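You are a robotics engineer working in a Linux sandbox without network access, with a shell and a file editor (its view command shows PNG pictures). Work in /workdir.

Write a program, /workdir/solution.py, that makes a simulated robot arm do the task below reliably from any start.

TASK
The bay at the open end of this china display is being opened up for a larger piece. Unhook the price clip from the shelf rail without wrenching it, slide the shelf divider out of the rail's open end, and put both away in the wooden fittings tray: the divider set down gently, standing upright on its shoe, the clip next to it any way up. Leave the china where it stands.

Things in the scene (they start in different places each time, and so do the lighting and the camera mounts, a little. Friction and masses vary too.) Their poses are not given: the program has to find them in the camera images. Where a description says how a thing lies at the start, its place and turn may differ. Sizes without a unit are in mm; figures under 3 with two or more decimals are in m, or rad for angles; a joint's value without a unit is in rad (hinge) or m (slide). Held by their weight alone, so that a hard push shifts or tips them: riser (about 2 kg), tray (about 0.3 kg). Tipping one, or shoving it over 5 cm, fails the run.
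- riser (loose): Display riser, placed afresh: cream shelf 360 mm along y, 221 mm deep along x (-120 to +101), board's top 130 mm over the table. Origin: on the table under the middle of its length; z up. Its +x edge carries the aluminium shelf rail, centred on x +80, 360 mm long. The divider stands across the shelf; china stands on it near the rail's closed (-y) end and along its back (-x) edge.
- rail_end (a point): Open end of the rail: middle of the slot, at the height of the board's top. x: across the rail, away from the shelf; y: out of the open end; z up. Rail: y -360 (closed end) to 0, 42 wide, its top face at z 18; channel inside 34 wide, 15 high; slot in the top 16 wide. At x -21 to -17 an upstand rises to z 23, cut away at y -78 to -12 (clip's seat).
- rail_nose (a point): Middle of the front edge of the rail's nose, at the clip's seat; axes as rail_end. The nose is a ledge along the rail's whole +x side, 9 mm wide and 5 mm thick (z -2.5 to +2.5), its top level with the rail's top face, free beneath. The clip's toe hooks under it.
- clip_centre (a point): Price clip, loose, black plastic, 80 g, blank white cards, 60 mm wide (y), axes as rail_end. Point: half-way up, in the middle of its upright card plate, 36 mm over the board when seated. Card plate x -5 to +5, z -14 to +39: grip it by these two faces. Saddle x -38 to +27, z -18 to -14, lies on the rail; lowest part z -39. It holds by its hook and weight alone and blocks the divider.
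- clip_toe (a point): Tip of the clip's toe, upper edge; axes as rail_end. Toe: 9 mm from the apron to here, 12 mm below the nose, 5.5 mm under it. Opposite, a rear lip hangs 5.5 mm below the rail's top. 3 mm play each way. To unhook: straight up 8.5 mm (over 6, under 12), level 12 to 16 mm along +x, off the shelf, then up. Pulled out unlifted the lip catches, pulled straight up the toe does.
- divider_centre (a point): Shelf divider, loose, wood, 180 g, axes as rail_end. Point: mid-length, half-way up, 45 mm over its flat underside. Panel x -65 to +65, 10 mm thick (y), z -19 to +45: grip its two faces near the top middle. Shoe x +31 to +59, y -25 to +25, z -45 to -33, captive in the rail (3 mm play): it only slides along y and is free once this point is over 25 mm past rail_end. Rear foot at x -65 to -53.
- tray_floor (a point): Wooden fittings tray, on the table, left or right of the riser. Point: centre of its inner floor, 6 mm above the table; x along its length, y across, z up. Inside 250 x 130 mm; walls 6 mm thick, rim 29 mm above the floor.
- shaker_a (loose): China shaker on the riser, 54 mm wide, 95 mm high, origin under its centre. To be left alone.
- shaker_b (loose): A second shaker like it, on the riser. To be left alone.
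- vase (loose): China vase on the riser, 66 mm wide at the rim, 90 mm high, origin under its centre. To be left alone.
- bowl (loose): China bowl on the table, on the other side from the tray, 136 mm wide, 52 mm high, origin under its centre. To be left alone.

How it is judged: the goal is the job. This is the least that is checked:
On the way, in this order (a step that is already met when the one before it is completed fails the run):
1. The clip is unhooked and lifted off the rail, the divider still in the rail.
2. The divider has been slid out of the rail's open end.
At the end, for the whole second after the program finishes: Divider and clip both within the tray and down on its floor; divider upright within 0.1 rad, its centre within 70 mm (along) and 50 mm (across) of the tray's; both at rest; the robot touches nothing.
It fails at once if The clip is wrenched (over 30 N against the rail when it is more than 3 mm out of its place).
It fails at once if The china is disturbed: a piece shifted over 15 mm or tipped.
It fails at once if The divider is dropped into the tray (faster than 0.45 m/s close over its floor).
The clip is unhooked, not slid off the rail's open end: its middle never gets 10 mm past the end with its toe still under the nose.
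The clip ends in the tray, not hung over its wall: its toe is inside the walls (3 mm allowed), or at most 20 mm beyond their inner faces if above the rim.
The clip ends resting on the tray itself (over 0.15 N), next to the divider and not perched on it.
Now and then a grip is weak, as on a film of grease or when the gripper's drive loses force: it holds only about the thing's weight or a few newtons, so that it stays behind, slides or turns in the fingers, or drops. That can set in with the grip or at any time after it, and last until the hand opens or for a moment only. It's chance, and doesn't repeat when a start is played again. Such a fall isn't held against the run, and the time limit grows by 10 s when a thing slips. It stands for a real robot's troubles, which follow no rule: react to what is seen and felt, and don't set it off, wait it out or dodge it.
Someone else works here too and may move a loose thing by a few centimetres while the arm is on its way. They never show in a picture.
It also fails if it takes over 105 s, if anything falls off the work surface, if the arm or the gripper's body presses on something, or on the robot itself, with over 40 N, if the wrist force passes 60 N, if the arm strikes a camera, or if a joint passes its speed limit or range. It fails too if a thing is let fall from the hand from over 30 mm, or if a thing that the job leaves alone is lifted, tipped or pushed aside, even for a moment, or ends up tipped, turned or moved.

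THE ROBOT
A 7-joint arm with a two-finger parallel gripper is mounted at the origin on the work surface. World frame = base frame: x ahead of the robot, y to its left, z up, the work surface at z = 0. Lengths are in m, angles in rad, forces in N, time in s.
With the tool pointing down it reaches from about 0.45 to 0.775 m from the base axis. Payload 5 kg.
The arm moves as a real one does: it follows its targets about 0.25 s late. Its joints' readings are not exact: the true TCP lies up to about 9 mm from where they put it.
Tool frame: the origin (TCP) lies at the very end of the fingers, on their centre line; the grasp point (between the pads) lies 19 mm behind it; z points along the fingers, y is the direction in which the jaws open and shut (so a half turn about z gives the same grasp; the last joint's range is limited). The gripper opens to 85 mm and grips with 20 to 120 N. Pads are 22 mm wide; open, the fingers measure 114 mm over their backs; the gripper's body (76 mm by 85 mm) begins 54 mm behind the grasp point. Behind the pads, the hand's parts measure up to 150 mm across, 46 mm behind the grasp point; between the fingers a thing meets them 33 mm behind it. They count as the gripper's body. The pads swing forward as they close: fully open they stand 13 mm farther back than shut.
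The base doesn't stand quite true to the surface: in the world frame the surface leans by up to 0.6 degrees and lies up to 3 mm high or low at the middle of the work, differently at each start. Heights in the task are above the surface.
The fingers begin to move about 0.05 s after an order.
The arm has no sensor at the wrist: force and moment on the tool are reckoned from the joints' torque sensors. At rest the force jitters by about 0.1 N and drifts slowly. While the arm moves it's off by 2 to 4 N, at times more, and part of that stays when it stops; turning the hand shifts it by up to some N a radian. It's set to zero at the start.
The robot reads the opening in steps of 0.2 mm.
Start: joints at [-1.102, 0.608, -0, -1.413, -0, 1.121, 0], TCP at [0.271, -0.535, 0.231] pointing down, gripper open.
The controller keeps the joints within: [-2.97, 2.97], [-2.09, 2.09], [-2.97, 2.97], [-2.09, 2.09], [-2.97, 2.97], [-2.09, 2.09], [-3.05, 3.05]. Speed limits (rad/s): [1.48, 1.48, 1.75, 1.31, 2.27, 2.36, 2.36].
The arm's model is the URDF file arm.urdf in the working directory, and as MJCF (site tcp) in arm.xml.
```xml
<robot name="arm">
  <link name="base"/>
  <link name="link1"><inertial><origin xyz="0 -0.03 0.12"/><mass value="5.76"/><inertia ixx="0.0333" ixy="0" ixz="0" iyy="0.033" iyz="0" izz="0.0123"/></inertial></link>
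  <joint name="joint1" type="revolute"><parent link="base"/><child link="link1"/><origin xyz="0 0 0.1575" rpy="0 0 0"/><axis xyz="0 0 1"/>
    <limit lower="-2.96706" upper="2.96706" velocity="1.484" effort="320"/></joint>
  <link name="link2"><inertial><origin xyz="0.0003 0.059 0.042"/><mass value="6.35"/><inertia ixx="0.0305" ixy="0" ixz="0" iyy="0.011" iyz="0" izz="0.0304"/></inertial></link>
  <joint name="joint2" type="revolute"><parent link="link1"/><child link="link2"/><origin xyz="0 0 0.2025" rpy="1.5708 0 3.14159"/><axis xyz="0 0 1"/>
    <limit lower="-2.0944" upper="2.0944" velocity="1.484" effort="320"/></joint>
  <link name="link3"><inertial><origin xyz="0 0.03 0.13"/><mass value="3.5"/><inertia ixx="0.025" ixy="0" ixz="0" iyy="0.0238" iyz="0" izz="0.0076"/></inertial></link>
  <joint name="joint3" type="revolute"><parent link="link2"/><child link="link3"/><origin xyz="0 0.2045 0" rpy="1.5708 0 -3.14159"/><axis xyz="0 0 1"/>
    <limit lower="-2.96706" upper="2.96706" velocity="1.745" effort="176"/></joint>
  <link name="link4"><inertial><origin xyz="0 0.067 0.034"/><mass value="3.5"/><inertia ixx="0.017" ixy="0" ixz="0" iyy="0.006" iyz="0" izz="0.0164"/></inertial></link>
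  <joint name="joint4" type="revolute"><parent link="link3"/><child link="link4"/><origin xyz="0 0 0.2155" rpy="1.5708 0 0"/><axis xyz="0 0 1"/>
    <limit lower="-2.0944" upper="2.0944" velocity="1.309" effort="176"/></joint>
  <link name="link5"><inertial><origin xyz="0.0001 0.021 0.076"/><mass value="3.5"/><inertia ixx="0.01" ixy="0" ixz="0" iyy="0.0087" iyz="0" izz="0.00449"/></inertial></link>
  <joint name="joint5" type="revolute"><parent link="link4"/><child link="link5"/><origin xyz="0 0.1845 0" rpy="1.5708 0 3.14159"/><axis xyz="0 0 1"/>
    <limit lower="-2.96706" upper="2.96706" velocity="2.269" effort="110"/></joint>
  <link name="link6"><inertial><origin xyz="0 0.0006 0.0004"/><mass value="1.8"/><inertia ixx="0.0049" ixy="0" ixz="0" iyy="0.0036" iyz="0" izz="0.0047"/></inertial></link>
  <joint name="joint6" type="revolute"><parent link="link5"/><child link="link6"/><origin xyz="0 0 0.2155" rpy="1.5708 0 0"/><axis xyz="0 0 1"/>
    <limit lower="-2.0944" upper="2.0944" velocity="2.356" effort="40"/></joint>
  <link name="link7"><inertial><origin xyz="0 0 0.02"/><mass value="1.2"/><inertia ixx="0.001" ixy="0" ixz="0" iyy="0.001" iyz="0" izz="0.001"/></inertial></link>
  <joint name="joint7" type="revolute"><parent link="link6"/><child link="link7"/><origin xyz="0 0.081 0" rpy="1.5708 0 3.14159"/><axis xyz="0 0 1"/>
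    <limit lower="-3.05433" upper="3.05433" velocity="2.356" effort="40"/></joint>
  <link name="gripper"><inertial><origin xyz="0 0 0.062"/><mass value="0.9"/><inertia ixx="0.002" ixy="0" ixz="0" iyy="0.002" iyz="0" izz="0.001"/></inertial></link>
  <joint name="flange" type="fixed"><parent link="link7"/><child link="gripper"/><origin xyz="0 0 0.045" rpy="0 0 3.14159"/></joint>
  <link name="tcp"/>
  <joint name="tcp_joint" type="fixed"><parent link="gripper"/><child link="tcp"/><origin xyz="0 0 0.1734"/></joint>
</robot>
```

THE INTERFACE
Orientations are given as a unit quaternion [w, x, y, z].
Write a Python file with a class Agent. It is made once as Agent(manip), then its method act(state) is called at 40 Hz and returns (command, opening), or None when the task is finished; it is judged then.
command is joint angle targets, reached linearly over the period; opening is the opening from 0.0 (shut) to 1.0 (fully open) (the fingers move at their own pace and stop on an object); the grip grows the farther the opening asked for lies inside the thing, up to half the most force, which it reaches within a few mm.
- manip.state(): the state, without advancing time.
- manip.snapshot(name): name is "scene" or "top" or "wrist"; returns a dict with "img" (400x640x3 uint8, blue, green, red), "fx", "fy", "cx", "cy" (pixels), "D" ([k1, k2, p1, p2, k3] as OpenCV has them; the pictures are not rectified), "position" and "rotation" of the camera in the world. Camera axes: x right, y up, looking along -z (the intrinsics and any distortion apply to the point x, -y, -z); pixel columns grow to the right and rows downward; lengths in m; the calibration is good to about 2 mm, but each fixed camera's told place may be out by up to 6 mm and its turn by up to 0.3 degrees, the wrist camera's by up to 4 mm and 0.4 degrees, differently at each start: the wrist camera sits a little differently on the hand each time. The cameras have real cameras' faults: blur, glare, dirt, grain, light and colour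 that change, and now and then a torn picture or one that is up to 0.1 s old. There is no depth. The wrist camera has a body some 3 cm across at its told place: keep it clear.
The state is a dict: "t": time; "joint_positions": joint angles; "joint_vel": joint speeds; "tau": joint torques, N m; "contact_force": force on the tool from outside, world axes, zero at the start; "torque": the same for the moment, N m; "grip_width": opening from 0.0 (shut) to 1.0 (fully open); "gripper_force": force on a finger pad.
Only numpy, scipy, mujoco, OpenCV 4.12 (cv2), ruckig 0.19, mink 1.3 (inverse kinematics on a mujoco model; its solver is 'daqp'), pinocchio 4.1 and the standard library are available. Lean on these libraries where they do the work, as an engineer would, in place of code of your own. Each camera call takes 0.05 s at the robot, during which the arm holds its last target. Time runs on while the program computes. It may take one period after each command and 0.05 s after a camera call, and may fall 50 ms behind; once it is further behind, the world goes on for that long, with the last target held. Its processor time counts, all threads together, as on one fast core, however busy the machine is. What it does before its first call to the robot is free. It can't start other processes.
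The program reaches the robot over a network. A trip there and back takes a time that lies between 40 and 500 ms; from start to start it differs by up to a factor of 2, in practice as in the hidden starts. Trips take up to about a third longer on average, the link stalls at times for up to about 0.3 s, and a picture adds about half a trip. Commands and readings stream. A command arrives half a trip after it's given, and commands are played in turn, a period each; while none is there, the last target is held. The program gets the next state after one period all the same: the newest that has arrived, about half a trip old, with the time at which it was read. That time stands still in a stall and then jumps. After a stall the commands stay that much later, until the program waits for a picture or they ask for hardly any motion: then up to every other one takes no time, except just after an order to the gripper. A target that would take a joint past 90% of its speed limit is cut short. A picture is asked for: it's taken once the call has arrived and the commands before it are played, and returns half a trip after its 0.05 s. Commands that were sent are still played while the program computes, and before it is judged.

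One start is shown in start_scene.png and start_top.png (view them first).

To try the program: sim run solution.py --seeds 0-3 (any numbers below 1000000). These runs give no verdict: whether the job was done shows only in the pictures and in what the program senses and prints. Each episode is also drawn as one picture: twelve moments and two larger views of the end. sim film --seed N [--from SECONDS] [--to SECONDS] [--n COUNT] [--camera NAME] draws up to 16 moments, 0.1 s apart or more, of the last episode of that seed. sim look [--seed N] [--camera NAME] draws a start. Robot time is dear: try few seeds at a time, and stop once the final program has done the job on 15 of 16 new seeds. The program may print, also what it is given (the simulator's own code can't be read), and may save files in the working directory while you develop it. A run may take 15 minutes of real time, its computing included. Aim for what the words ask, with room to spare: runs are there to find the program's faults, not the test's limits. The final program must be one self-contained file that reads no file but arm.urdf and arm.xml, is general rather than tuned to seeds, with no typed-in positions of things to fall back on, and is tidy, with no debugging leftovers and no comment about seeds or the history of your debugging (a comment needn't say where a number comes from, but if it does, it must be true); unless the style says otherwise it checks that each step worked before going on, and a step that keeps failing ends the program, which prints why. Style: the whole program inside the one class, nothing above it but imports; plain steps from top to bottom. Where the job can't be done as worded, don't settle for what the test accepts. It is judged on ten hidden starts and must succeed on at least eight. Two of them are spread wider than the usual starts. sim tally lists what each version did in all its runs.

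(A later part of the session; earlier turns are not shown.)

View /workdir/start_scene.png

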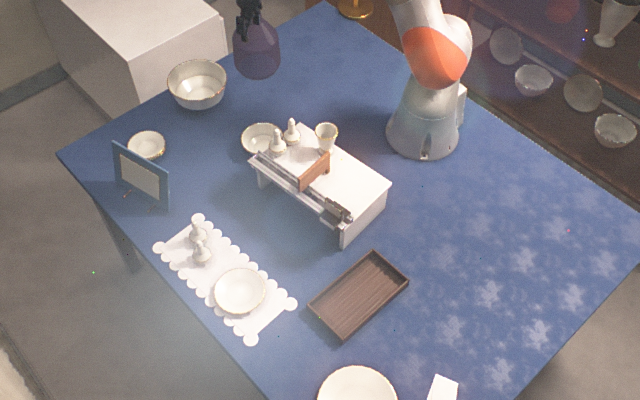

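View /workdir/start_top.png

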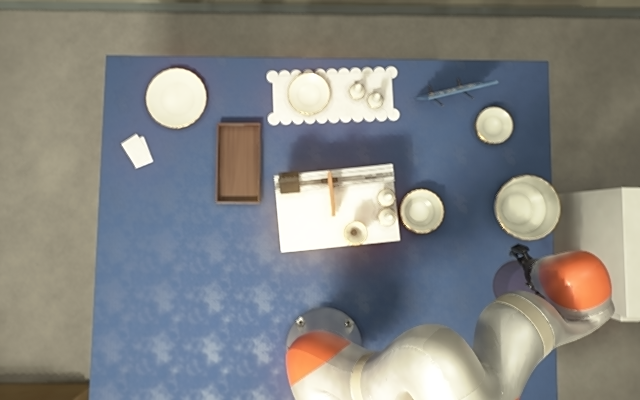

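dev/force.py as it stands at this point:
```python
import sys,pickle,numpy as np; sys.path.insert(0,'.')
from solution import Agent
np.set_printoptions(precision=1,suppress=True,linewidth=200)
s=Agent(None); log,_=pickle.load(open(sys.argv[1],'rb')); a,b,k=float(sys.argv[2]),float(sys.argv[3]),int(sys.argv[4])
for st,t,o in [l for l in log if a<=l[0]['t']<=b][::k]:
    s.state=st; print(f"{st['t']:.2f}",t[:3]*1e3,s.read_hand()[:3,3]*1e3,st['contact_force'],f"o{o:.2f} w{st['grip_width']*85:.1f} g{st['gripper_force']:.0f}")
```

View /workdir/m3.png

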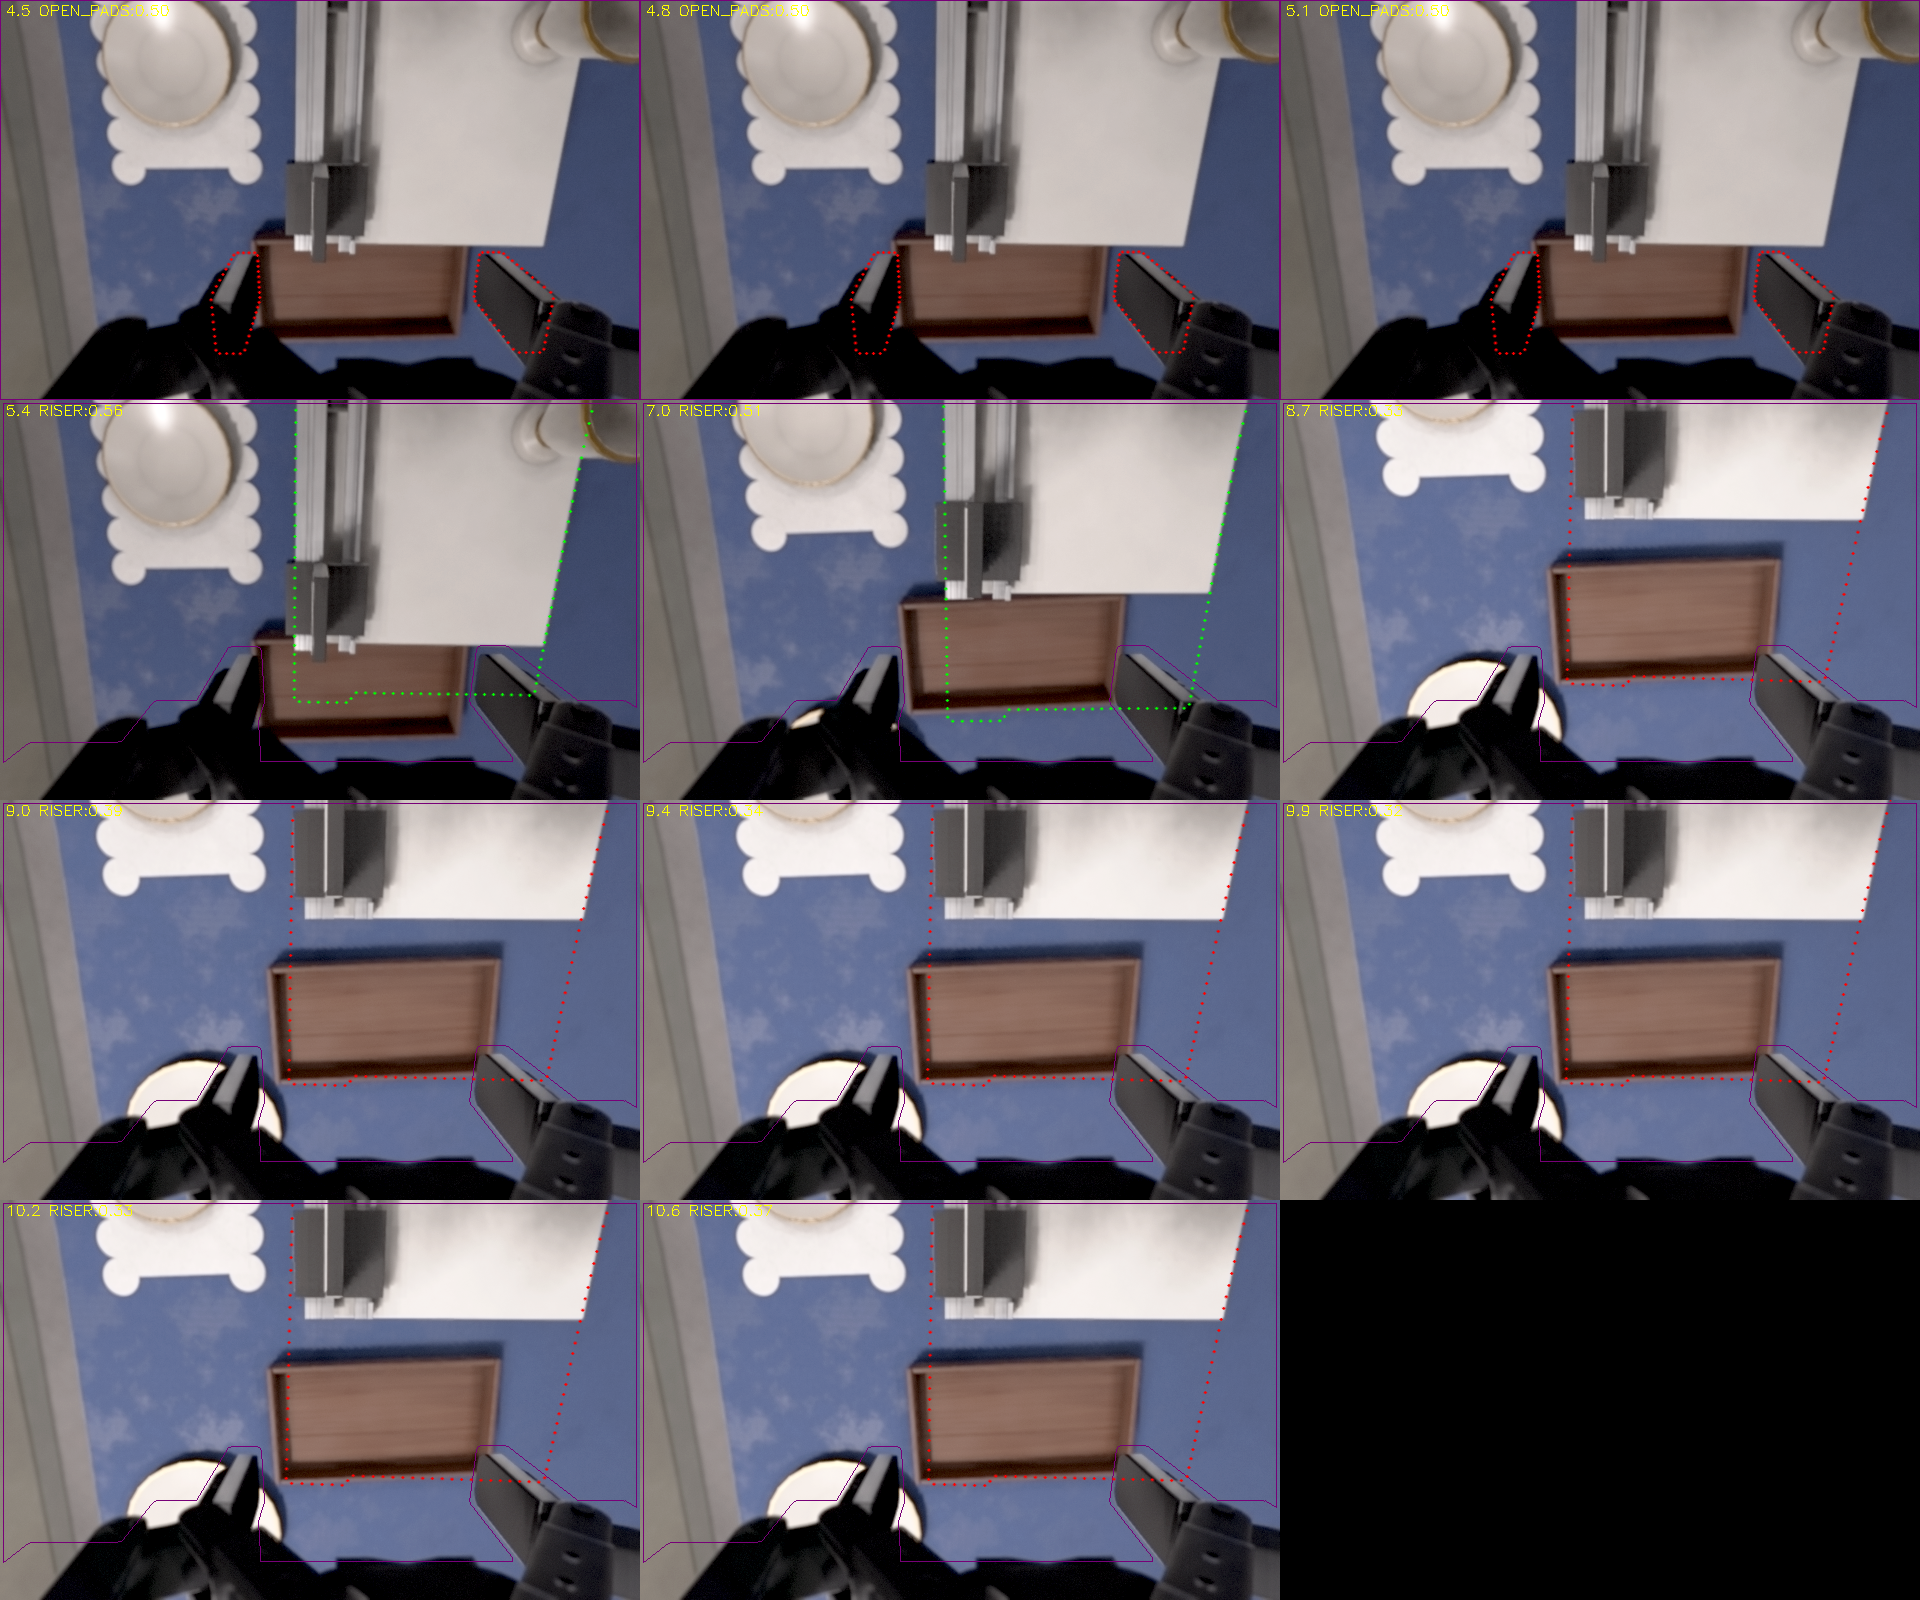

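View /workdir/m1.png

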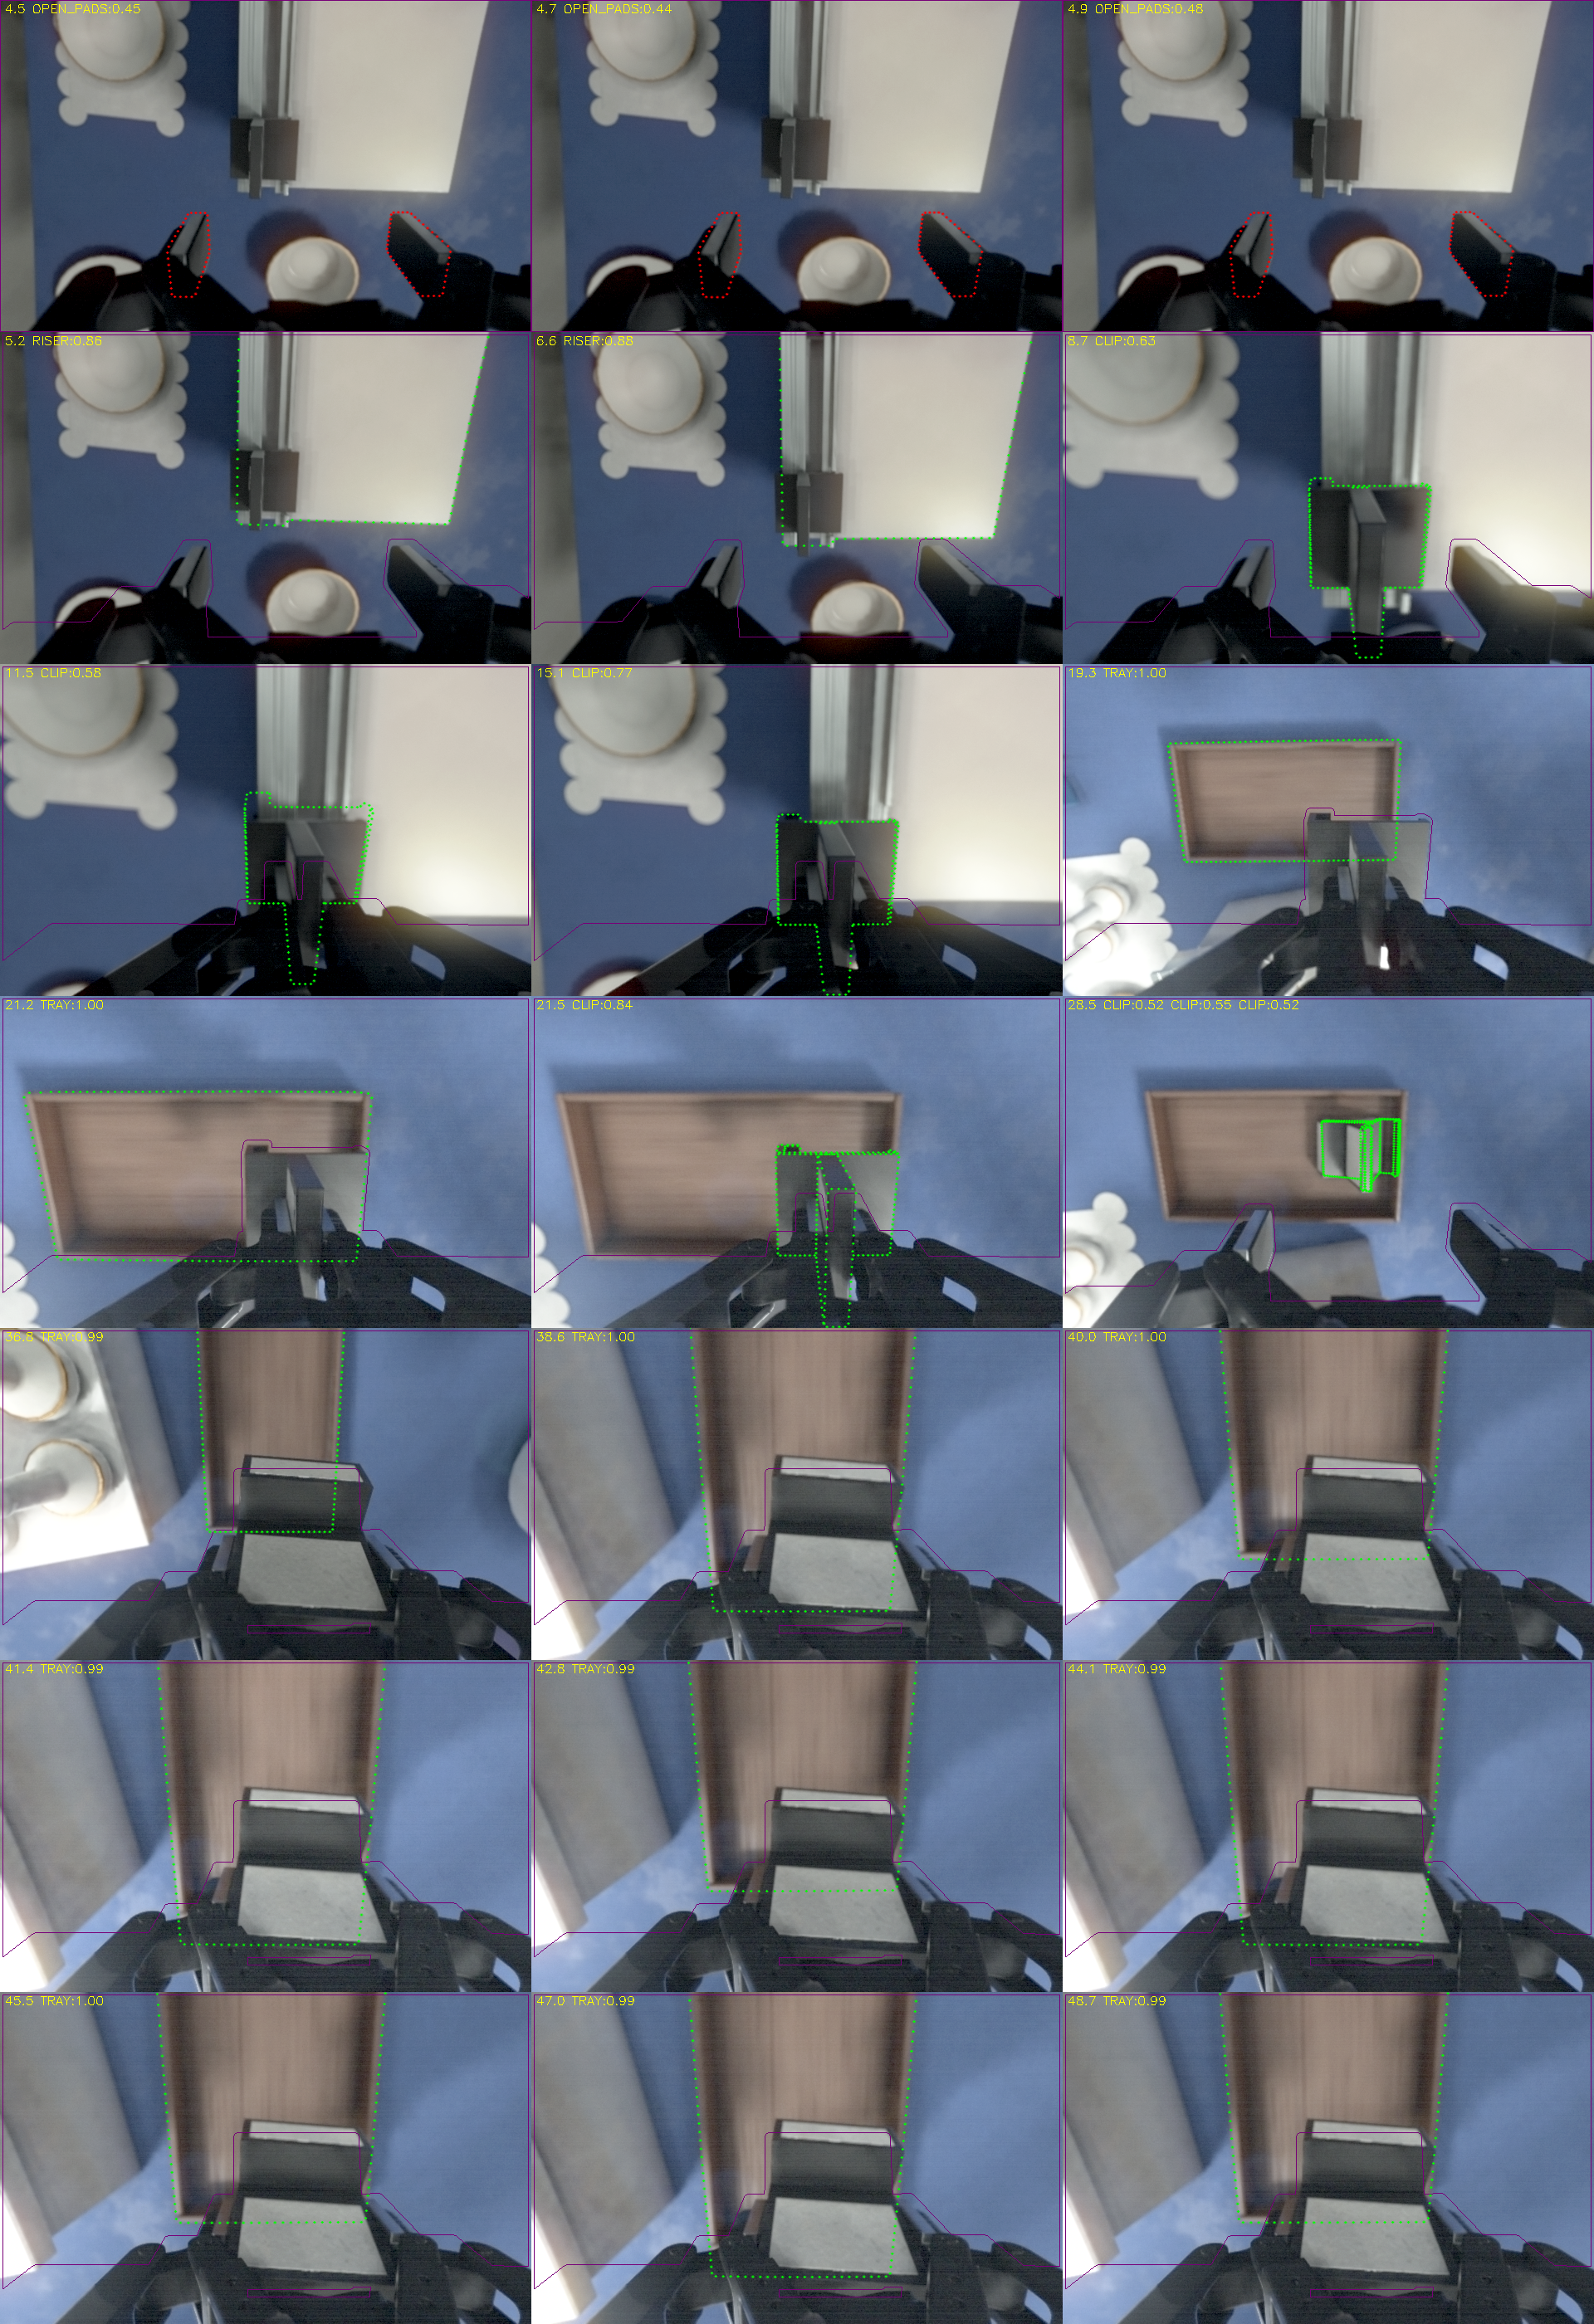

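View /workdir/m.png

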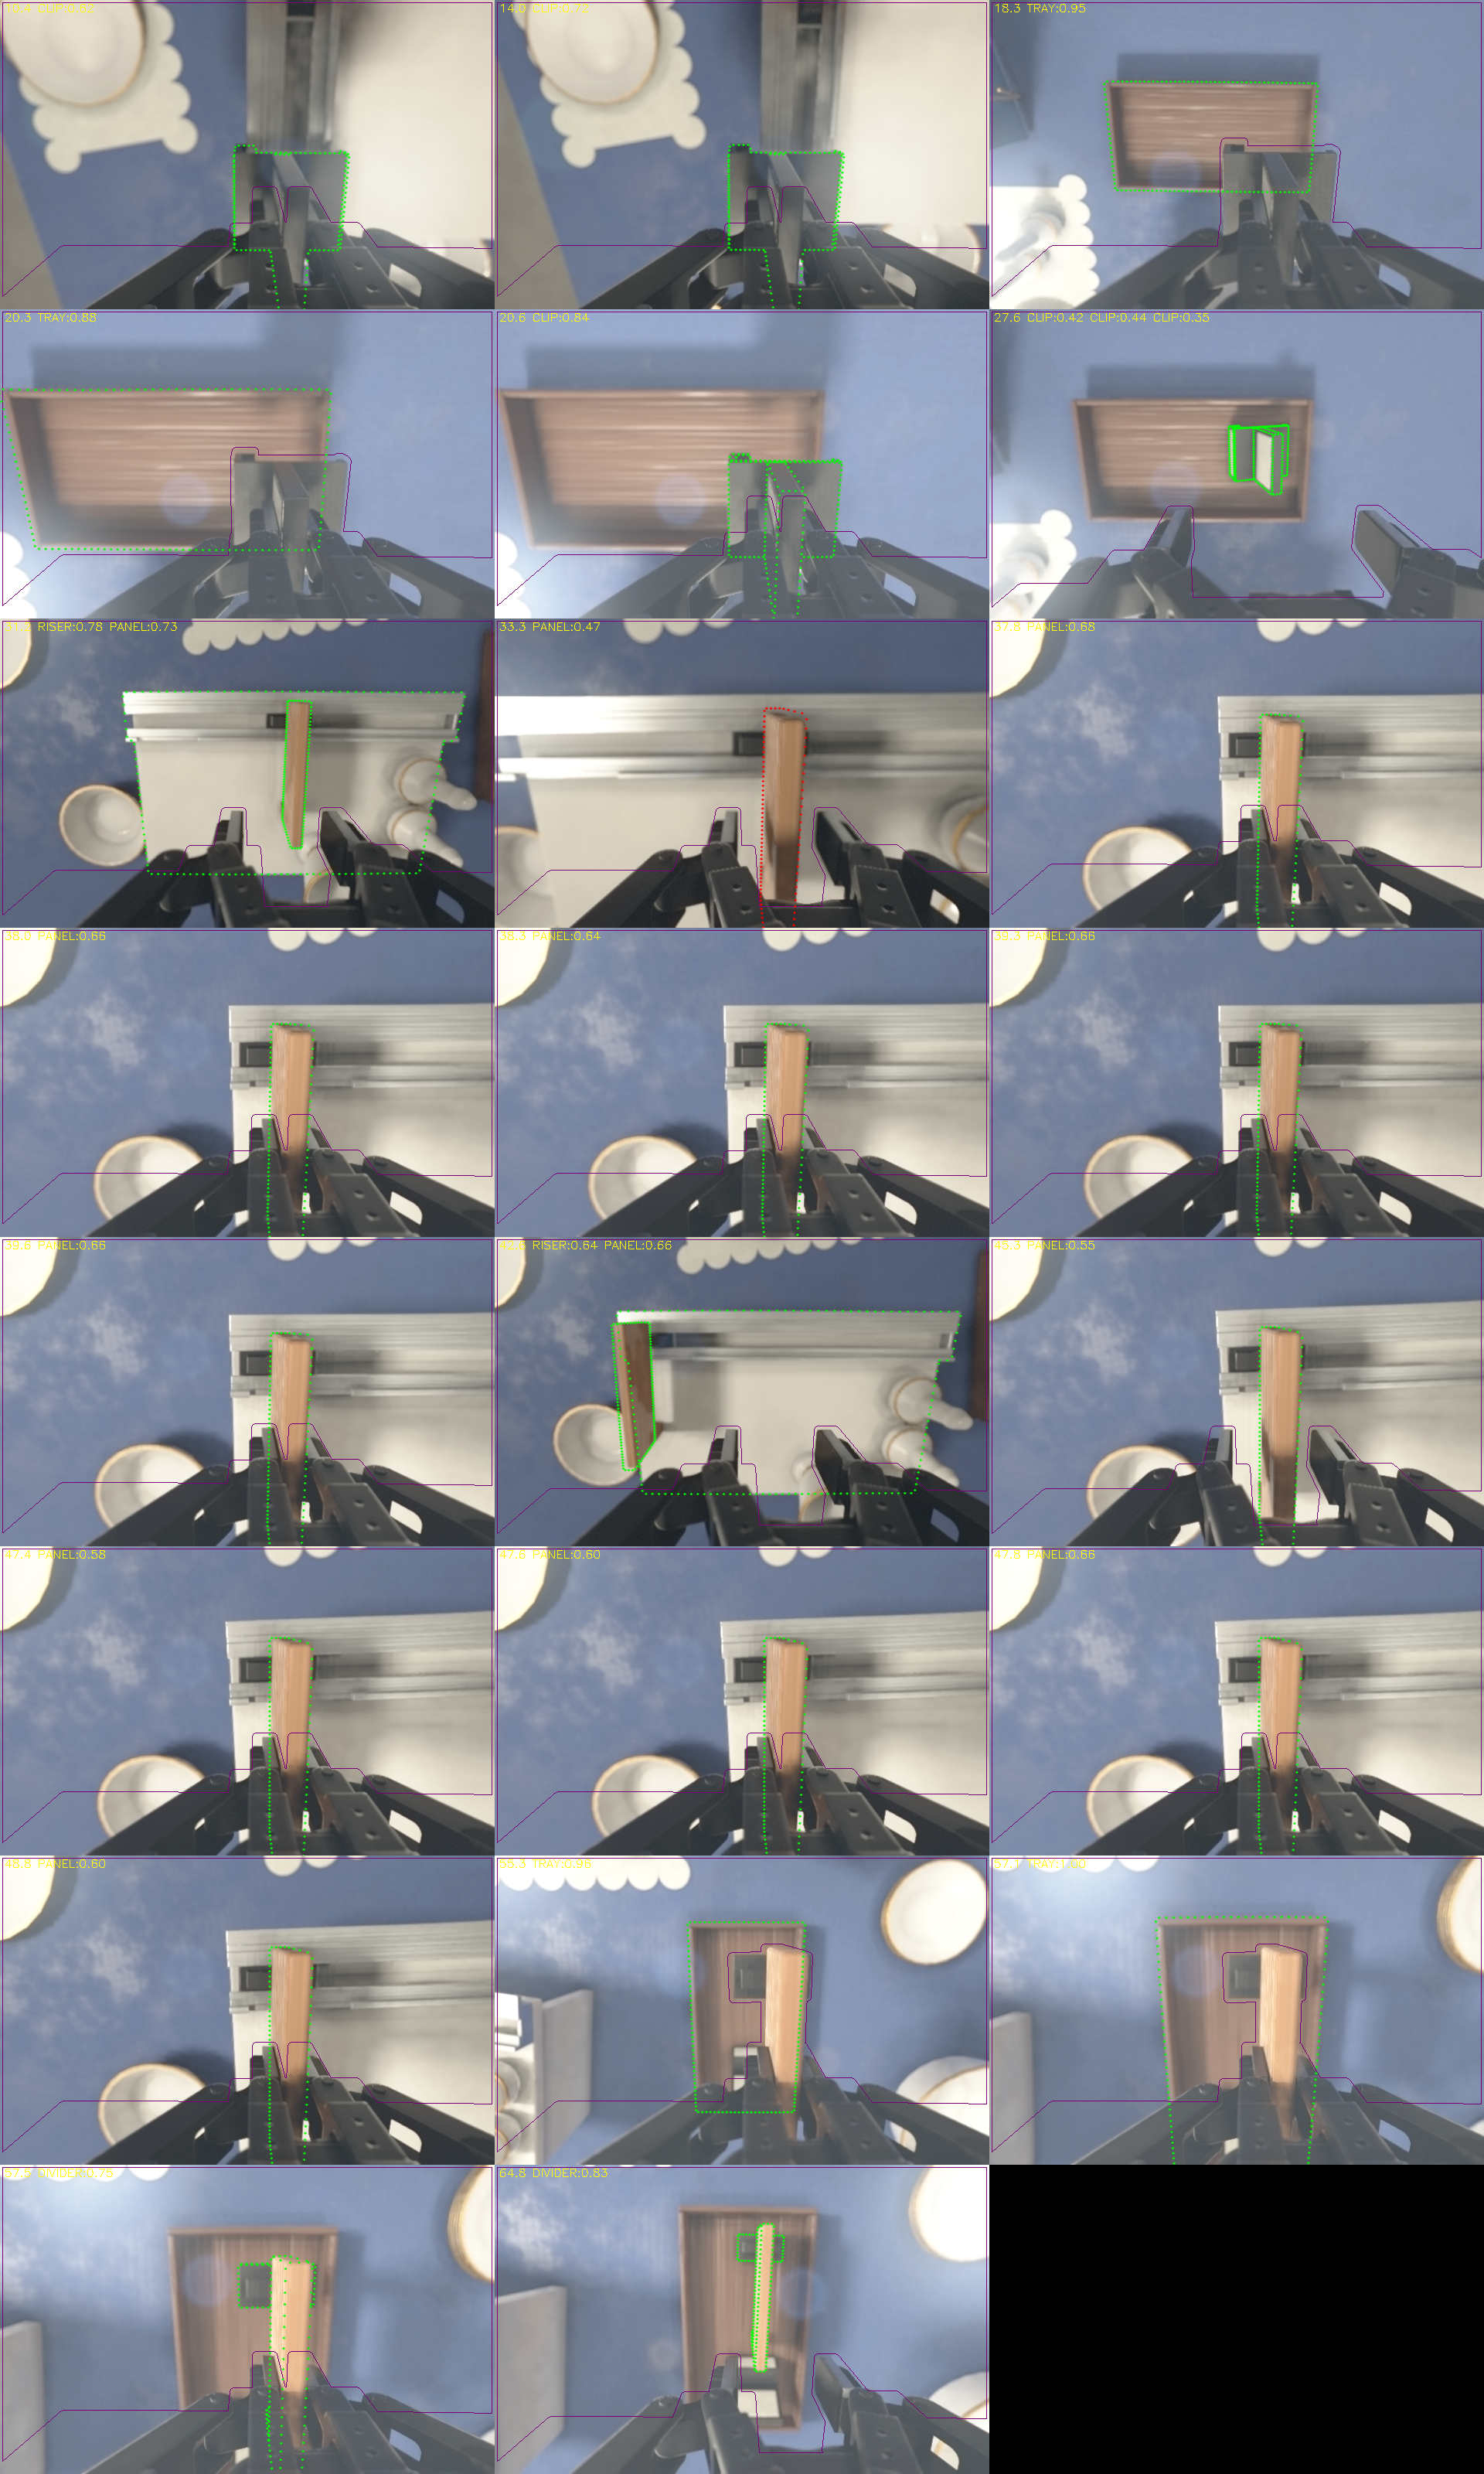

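```bash
cd /workdir; f=data/r_1799218569_4051.pkl; python dev/force.py $f 33.4 40 6; echo; python dev/force.py $f 45.4 49.5 6; echo; python dev/force.py $f 24 25.6 4; echo; python dev/force.py $f 60.5 63 4
cat > dev/gr.py <<'E'
    def job(s):
        s.start_up(); s.find_riser_and_tray()
        yield from s.move(s.target + 0.12 * s.UP, s.over_clip_seat())
        yield from s.calibrate_wrist_camera()
        yield from s.locate_riser(s.over_clip_seat)
        clip = s.rail @ s.frame(*s.CLIP_SEAT)
        clip = yield from s.straddle(s.CLIP, "black", clip, (0, 0, -0.002, -np.pi / 2), 0.002)
        yield from s.hold(0.4)
        for mm in (12,10.5,10,9.7,9.4,9,8.5,8,7,0,8,9,9.3,9.5,9.7,9.9,10.1,10.4,11,9.5,0):
            s.opening=mm/85; yield from s.hold(0.7 if mm==12 else 0.45); print(mm,round(s.state['grip_width']*85,2),round(s.state['gripper_force'],1))
E
cat solution.py dev/shim.py dev/gr.py > dev/run.py; sim run dev/run.py --seeds 4
```

```text
33.42 [574.1  66.9 175. ] [573.1  66.1 175. ] [-0.4  0.4  1.8] o0.50 w42.5 g0
33.57 [574.2  67.  175. ] [573.1  66.2 175. ] [-0.9  0.6  1.6] o0.50 w42.5 g0
33.72 [574.2  67.  175. ] [573.7  66.6 175. ] [-0.8  0.1  1.8] o0.50 w42.5 g0
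33.87 [574.2  67.  175. ] [574.1  66.8 175. ] [-0.6  0.   1.7] o0.00 w42.5 g0
34.02 [574.2  67.  175. ] [574.2  66.9 175. ] [-0.6 -0.4  1.6] o0.00 w36.7 g0
34.17 [574.2  67.  175. ] [574.2  66.9 175. ] [-0.8 -0.6  1.4] o0.00 w14.4 g0
34.32 [574.2  67.  175. ] [574.2  67.  175.1] [-0.8 -0.2  3. ] o0.00 w9.4 g59
34.47 [574.3  67.4 175. ] [574.2  67.  175. ] [-0.1 -0.2  0.6] o0.00 w9.9 g10
34.62 [575.2  74.4 175.1] [574.2  67.  175. ] [-0.5 -0.2  1. ] o0.00 w9.9 g5
34.77 [576.4  83.3 175.1] [574.2  67.  175. ] [-0.7 -0.7  1.1] o0.00 w9.9 g5
34.92 [577.6  92.2 175.1] [574.5  69.2 175. ] [-0.5 -2.4  0.5] o0.00 w9.9 g5
35.07 [578.8 101.2 175.1] [575.4  75.3 175.1] [-0.5 -2.4  0.3] o0.00 w9.9 g5
35.22 [580.  110.1 175.2] [576.5  83.4 175.1] [-0.  -1.7  0.5] o0.00 w9.9 g5
35.37 [581.2 119.  175.2] [577.7  92.1 175.1] [ 0.8 -2.4 -0.6] o0.00 w9.9 g5
35.52 [582.4 127.9 175.2] [578.9 101.4 175.2] [-0.3 -1.8 -0.1] o0.00 w9.9 g5
35.67 [583.6 136.8 175.3] [580.  109.8 175.2] [ 1.8 -1.9 -0.3] o0.00 w9.9 g5
35.82 [584.8 145.7 175.3] [581.3 118.7 175.2] [ 1.4 -0.6  0.8] o0.00 w9.9 g5
35.97 [586.  154.7 175.3] [582.4 127.6 175.3] [ 1.3 -1.5 -0.5] o0.00 w9.9 g5
36.12 [587.2 163.6 175.4] [583.7 136.6 175.3] [-0.5 -0.5  0.2] o0.00 w9.9 g5
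36.27 [588.4 172.5 175.4] [584.8 145.5 175.3] [-1.  -0.8  0.4] o0.00 w9.9 g5
36.42 [589.6 181.4 175.4] [586.1 154.4 175.4] [-2.4 -1.4  0.5] o0.00 w9.9 g5
36.57 [590.8 190.3 175.5] [587.3 163.3 175.4] [-1.2 -2.3  0.2] o0.00 w9.9 g5
36.72 [592.  199.3 175.5] [588.5 172.2 175.4] [ 0.3 -1.9  0.9] o0.00 w9.9 g5
36.87 [593.2 208.  175.5] [589.7 181.2 175.4] [ 0.8 -1.5 -0.2] o0.00 w9.9 g5
37.02 [593.6 210.9 175.5] [590.9 190.1 175.5] [ 0.3 -1.7  1.1] o0.00 w9.9 g5
37.17 [593.6 210.9 175.5] [592.  199.  175.5] [ 0.7 -0.5  0.2] o0.00 w9.9 g5
37.32 [593.6 210.9 175.5] [593.  206.3 175.5] [0.4 0.4 0.7] o0.00 w9.9 g5
37.48 [593.6 210.9 175.5] [593.4 209.5 175.5] [0.5 0.4 0.7] o0.00 w9.9 g5
37.62 [593.6 210.9 175.5] [593.5 210.4 175.5] [0.5 0.1 1.3] o0.00 w9.9 g5
38.42 [593.6 210.9 176.8] [593.6 210.8 175.5] [ 0.7 -0.3  1.3] o0.00 w9.9 g5
38.57 [593.6 210.9 177.7] [593.6 210.9 175.6] [ 0.7 -0.2  0.2] o0.00 w9.9 g5
38.72 [593.6 210.9 177.7] [593.5 210.9 176.5] [0.6 0.2 0.3] o0.00 w9.9 g5
38.87 [593.6 210.9 177.7] [593.6 210.9 177.3] [0.6 0.9 0.2] o0.00 w9.9 g5
39.02 [593.6 210.9 177.7] [593.5 210.9 177.6] [ 0.7  1.1 -0.1] o0.00 w9.9 g5
39.67 [593.6 210.9 177.7] [593.6 210.9 177.7] [ 0.5  0.9 -0.3] o0.14 w9.9 g5
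39.82 [593.6 210.9 177.7] [593.6 210.8 177.7] [1.3 1.9 0.3] o0.26 w9.5 g33
39.97 [593.6 210.9 177.7] [593.5 210.9 177.7] [ 0.5  1.6 -0. ] o0.38 w19.8 g0

45.41 [590.8 211.7 175.3] [590.5 211.9 175.3] [-0.9  1.4  1.6] o0.50 w42.5 g0
45.56 [591.2 211.2 175.3] [590.5 211.9 175.3] [-0.7  1.1  1.9] o0.50 w42.5 g0
45.71 [591.2 211.2 175.3] [590.8 211.7 175.3] [-0.9  0.9  1.6] o0.50 w42.5 g0
45.87 [591.2 211.2 175.3] [591.1 211.4 175.3] [-0.8  1.2  1.1] o0.00 w42.5 g0
46.01 [591.2 211.2 175.3] [591.2 211.3 175.3] [-0.6  1.3  1.1] o0.00 w42.5 g0
46.17 [591.2 211.2 175.3] [591.2 211.3 175.3] [-0.7  1.2  1.1] o0.00 w21.9 g0
46.31 [591.2 211.2 175.3] [591.3 211.3 175.4] [-0.7  1.4  2.3] o0.00 w9.4 g58
46.46 [591.2 211.2 175.3] [591.3 211.3 175.4] [-0.8  1.2  2.4] o0.00 w9.4 g58
46.61 [591.2 211.3 175.8] [591.3 211.3 175.4] [-0.8  1.3  2.3] o0.00 w9.4 g58
46.76 [591.2 211.3 175.8] [591.3 211.3 175.4] [-0.5  1.6 -0.2] o0.00 w9.4 g58
46.91 [591.2 211.3 175.8] [591.2 211.2 175.6] [-0.4  1.1 -1.2] o0.00 w9.4 g58
47.06 [591.2 211.3 175.8] [591.2 211.3 175.7] [-0.3  1.2 -1.1] o0.00 w9.4 g58
47.41 [591.2 211.3 175.8] [591.2 211.2 175.7] [-0.5  0.9 -1.5] o0.00 w9.4 g58
47.96 [591.2 211.3 177.6] [591.2 211.2 175.7] [-0.3  1.  -1.5] o0.00 w9.4 g58
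48.11 [591.2 211.3 178. ] [591.2 211.3 175.8] [-0.2  1.1 -1.6] o0.00 w9.4 g58
48.26 [591.2 211.3 178. ] [591.2 211.3 176.9] [ 0.2  0.8 -2.3] o0.00 w9.4 g58
48.41 [591.2 211.3 178. ] [591.2 211.3 177.6] [ 0.5  0.7 -2.5] o0.00 w9.4 g58
48.56 [591.2 211.3 178. ] [591.2 211.3 177.8] [ 0.3  0.5 -2.2] o0.00 w9.4 g58
49.03 [591.4 212.3 178. ] [591.2 211.2 177.9] [ 0.2  0.5 -2.4] o0.00 w9.4 g58
49.18 [592.5 220.2 178. ] [591.2 211.3 177.9] [ 0.4  0.4 -2.4] o0.00 w9.4 g58
49.33 [593.7 229.1 178. ] [591.4 212.6 177.9] [-0.  -0.2 -2.7] o0.00 w9.4 g58
49.48 [594.9 238.  178. ] [592.2 218.1 178. ] [ 0.1 -1.7 -4.1] o0.00 w9.4 g58

24.02 [ 494.7 -343.9   37.5] [ 494.6 -343.9   39.7] [-0.8 -1.1  2.1] o0.10 w9.4 g59
24.12 [ 494.7 -343.9   36.9] [ 494.7 -343.9   39.1] [-0.7 -1.2  2.2] o0.10 w9.4 g59
24.22 [ 494.7 -343.9   36.3] [ 494.7 -343.9   38.5] [-0.4 -0.9  2.3] o0.10 w9.4 g59
24.32 [ 494.7 -343.9   35.7] [ 494.6 -343.9   37.9] [-0.4 -1.4  2.1] o0.10 w9.4 g59
24.42 [ 494.7 -343.9   35.1] [ 494.6 -343.9   37.3] [-0.5 -1.6  2.2] o0.10 w9.4 g59
24.52 [ 494.7 -343.9   34.5] [ 494.6 -343.9   36.7] [-0.4 -1.3  2. ] o0.10 w9.4 g59
24.62 [ 494.7 -343.9   33.9] [ 494.6 -343.9   36.2] [-0.1 -1.6  2.3] o0.10 w9.4 g59
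24.72 [ 494.7 -344.    36.2] [ 494.7 -344.    35.8] [-3.2 -1.2 17.6] o0.10 w9.4 g61
24.82 [ 494.7 -344.    36.2] [ 494.9 -344.1   35.7] [-7.5  1.1 34.3] o0.10 w9.4 g64
24.92 [ 494.7 -344.    36.2] [ 494.9 -344.2   35.7] [-6.4  0.8 31.2] o0.10 w9.4 g64
25.02 [ 494.7 -344.    36.2] [ 494.9 -344.1   35.9] [-1.3 -1.5 12.5] o0.10 w9.4 g61
25.12 [ 494.7 -344.    36.2] [ 494.8 -344.1   36. ] [ 0.6 -2.   4.7] o0.10 w9.4 g59
25.22 [ 494.7 -344.    36.2] [ 494.7 -344.    36.1] [ 0.2 -1.9  2. ] o0.20 w9.4 g59
25.32 [ 494.7 -344.    36.2] [ 494.7 -343.9   36.1] [-0.1 -2.   1.1] o0.39 w9.4 g59
25.42 [ 494.7 -344.    36.2] [ 494.7 -343.9   36.2] [-0.3 -2.1  2. ] o0.58 w17.8 g0
25.52 [ 494.7 -344.    36.2] [ 494.6 -344.    36.2] [-0.2 -2.   2. ] o0.77 w32.6 g0

60.52 [ 611.1 -342.4   53.7] [ 611.  -342.4   55.7] [-0.   0.6 -0.2] o0.10 w9.4 g58
60.62 [ 611.1 -342.4   53.1] [ 611.  -342.4   55.1] [ 0.5  0.3 -0.1] o0.10 w9.4 g58
60.72 [ 611.1 -342.4   52.5] [ 611.  -342.4   54.5] [-0.1  0.8 -0.5] o0.10 w9.4 g58
60.83 [ 611.1 -342.4   51.9] [ 611.  -342.3   53.9] [-0.   0.7 -0.4] o0.10 w9.4 g58
60.92 [ 611.1 -342.4   51.3] [ 611.  -342.4   53.4] [-0.2 -0.  -0.1] o0.10 w9.4 g58
61.02 [ 611.1 -342.4   50.7] [ 611.  -342.3   52.8] [-0.4  0.4 -0.6] o0.10 w9.4 g58
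61.12 [ 611.1 -342.4   50.1] [ 611.  -342.4   52.1] [-0.9 -0.3 -0.6] o0.10 w9.4 g58
61.22 [ 611.1 -342.4   49.5] [ 611.  -342.4   51.6] [-0.1 -0.3 -0.2] o0.10 w9.4 g58
61.32 [ 611.1 -342.4   48.9] [ 611.  -342.3   50.9] [ 0.3 -0.1 -0.6] o0.10 w9.4 g58
61.42 [ 611.1 -342.4   48.3] [ 611.  -342.4   50.4] [ 0.2 -0.2 -0.2] o0.10 w9.4 g58
61.52 [ 611.1 -342.4   47.7] [ 611.  -342.4   49.8] [ 0.1 -0.5 -0.2] o0.10 w9.4 g58
61.62 [ 611.1 -342.4   47.1] [ 611.  -342.3   49.2] [-0.1 -0.7 -0.3] o0.10 w9.4 g58
61.72 [ 611.1 -342.4   46.5] [ 611.  -342.4   48.6] [-0.1 -0.6 -0.3] o0.10 w9.4 g58
61.82 [ 611.1 -342.4   45.9] [ 611.  -342.4   48. ] [-0.6 -0.3 -0.3] o0.10 w9.4 g58
61.92 [ 611.  -342.4   47.9] [ 611.1 -342.4   47.6] [-2.9  0.   9.4] o0.10 w9.4 g60
62.02 [ 611.  -342.4   47.9] [ 611.2 -342.6   47.4] [-5.4  0.7 22. ] o0.10 w9.4 g62
62.12 [ 611.  -342.4   47.9] [ 611.3 -342.6   47.5] [-4.8  0.9 19.4] o0.10 w9.4 g61
62.22 [ 611.  -342.4   47.9] [ 611.2 -342.5   47.6] [-1.5  0.4  8.3] o0.10 w9.4 g60
62.32 [ 611.  -342.4   47.9] [ 611.2 -342.4   47.7] [0.3 0.4 2.3] o0.10 w9.4 g59
62.42 [ 611.  -342.4   47.9] [ 611.1 -342.4   47.7] [0.4 0.  0.3] o0.13 w9.4 g59
62.52 [ 611.  -342.4   47.9] [ 611.  -342.4   47.8] [ 0.2  0.1 -0.3] o0.21 w9.4 g58
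62.62 [ 611.  -342.4   47.9] [ 611.  -342.4   47.8] [0.  0.1 1.4] o0.29 w12.0 g0
62.73 [ 611.  -342.4   47.9] [ 611.  -342.4   47.9] [ 0.1 -0.1  1.3] o0.38 w19.5 g0
62.82 [ 611.  -342.4   47.9] [ 611.  -342.4   47.9] [ 0.2 -0.2  1.6] o0.46 w26.0 g0
62.92 [ 611.  -342.4   47.9] [ 611.  -342.4   47.9] [ 0.2 -0.1  1.4] o0.50 w32.9 g0
seed 4: ran (19.33 s, 0.23 s of it while the program computed)
  peaks (forces smoothed over 0.04 s; joint_speed as a share of its limit): {'wrist_N': 5.76, 'joint_speed': 0.53}
  printed:
    12 12.91 0.0
    10.5 10.48 0.1
    10 10.1 3.4
    9.7 9.92 8.4
    9.4 9.73 17.2
    9 9.54 29.5
    8.5 9.54 44.9
    8 9.36 58.3
    7 9.36 58.3
    0 9.36 58.3
    8 9.36 58.3
    9 9.36 58.3
    9.3 9.54 42.5
    9.5 9.54 29.7
    9.7 9.73 16.8
    9.9 9.92 6.3
    10.1 10.1 2.1
    10.4 10.48 0.0
    11 11.04 0.0
    9.5 9.73 14.1
    0 9.36 59.8
    file data/r_1799218692_4073.pkl trip 0.14
seed 4 drawn, picture: /workdir/pics/film_9_4.png
1 run
```

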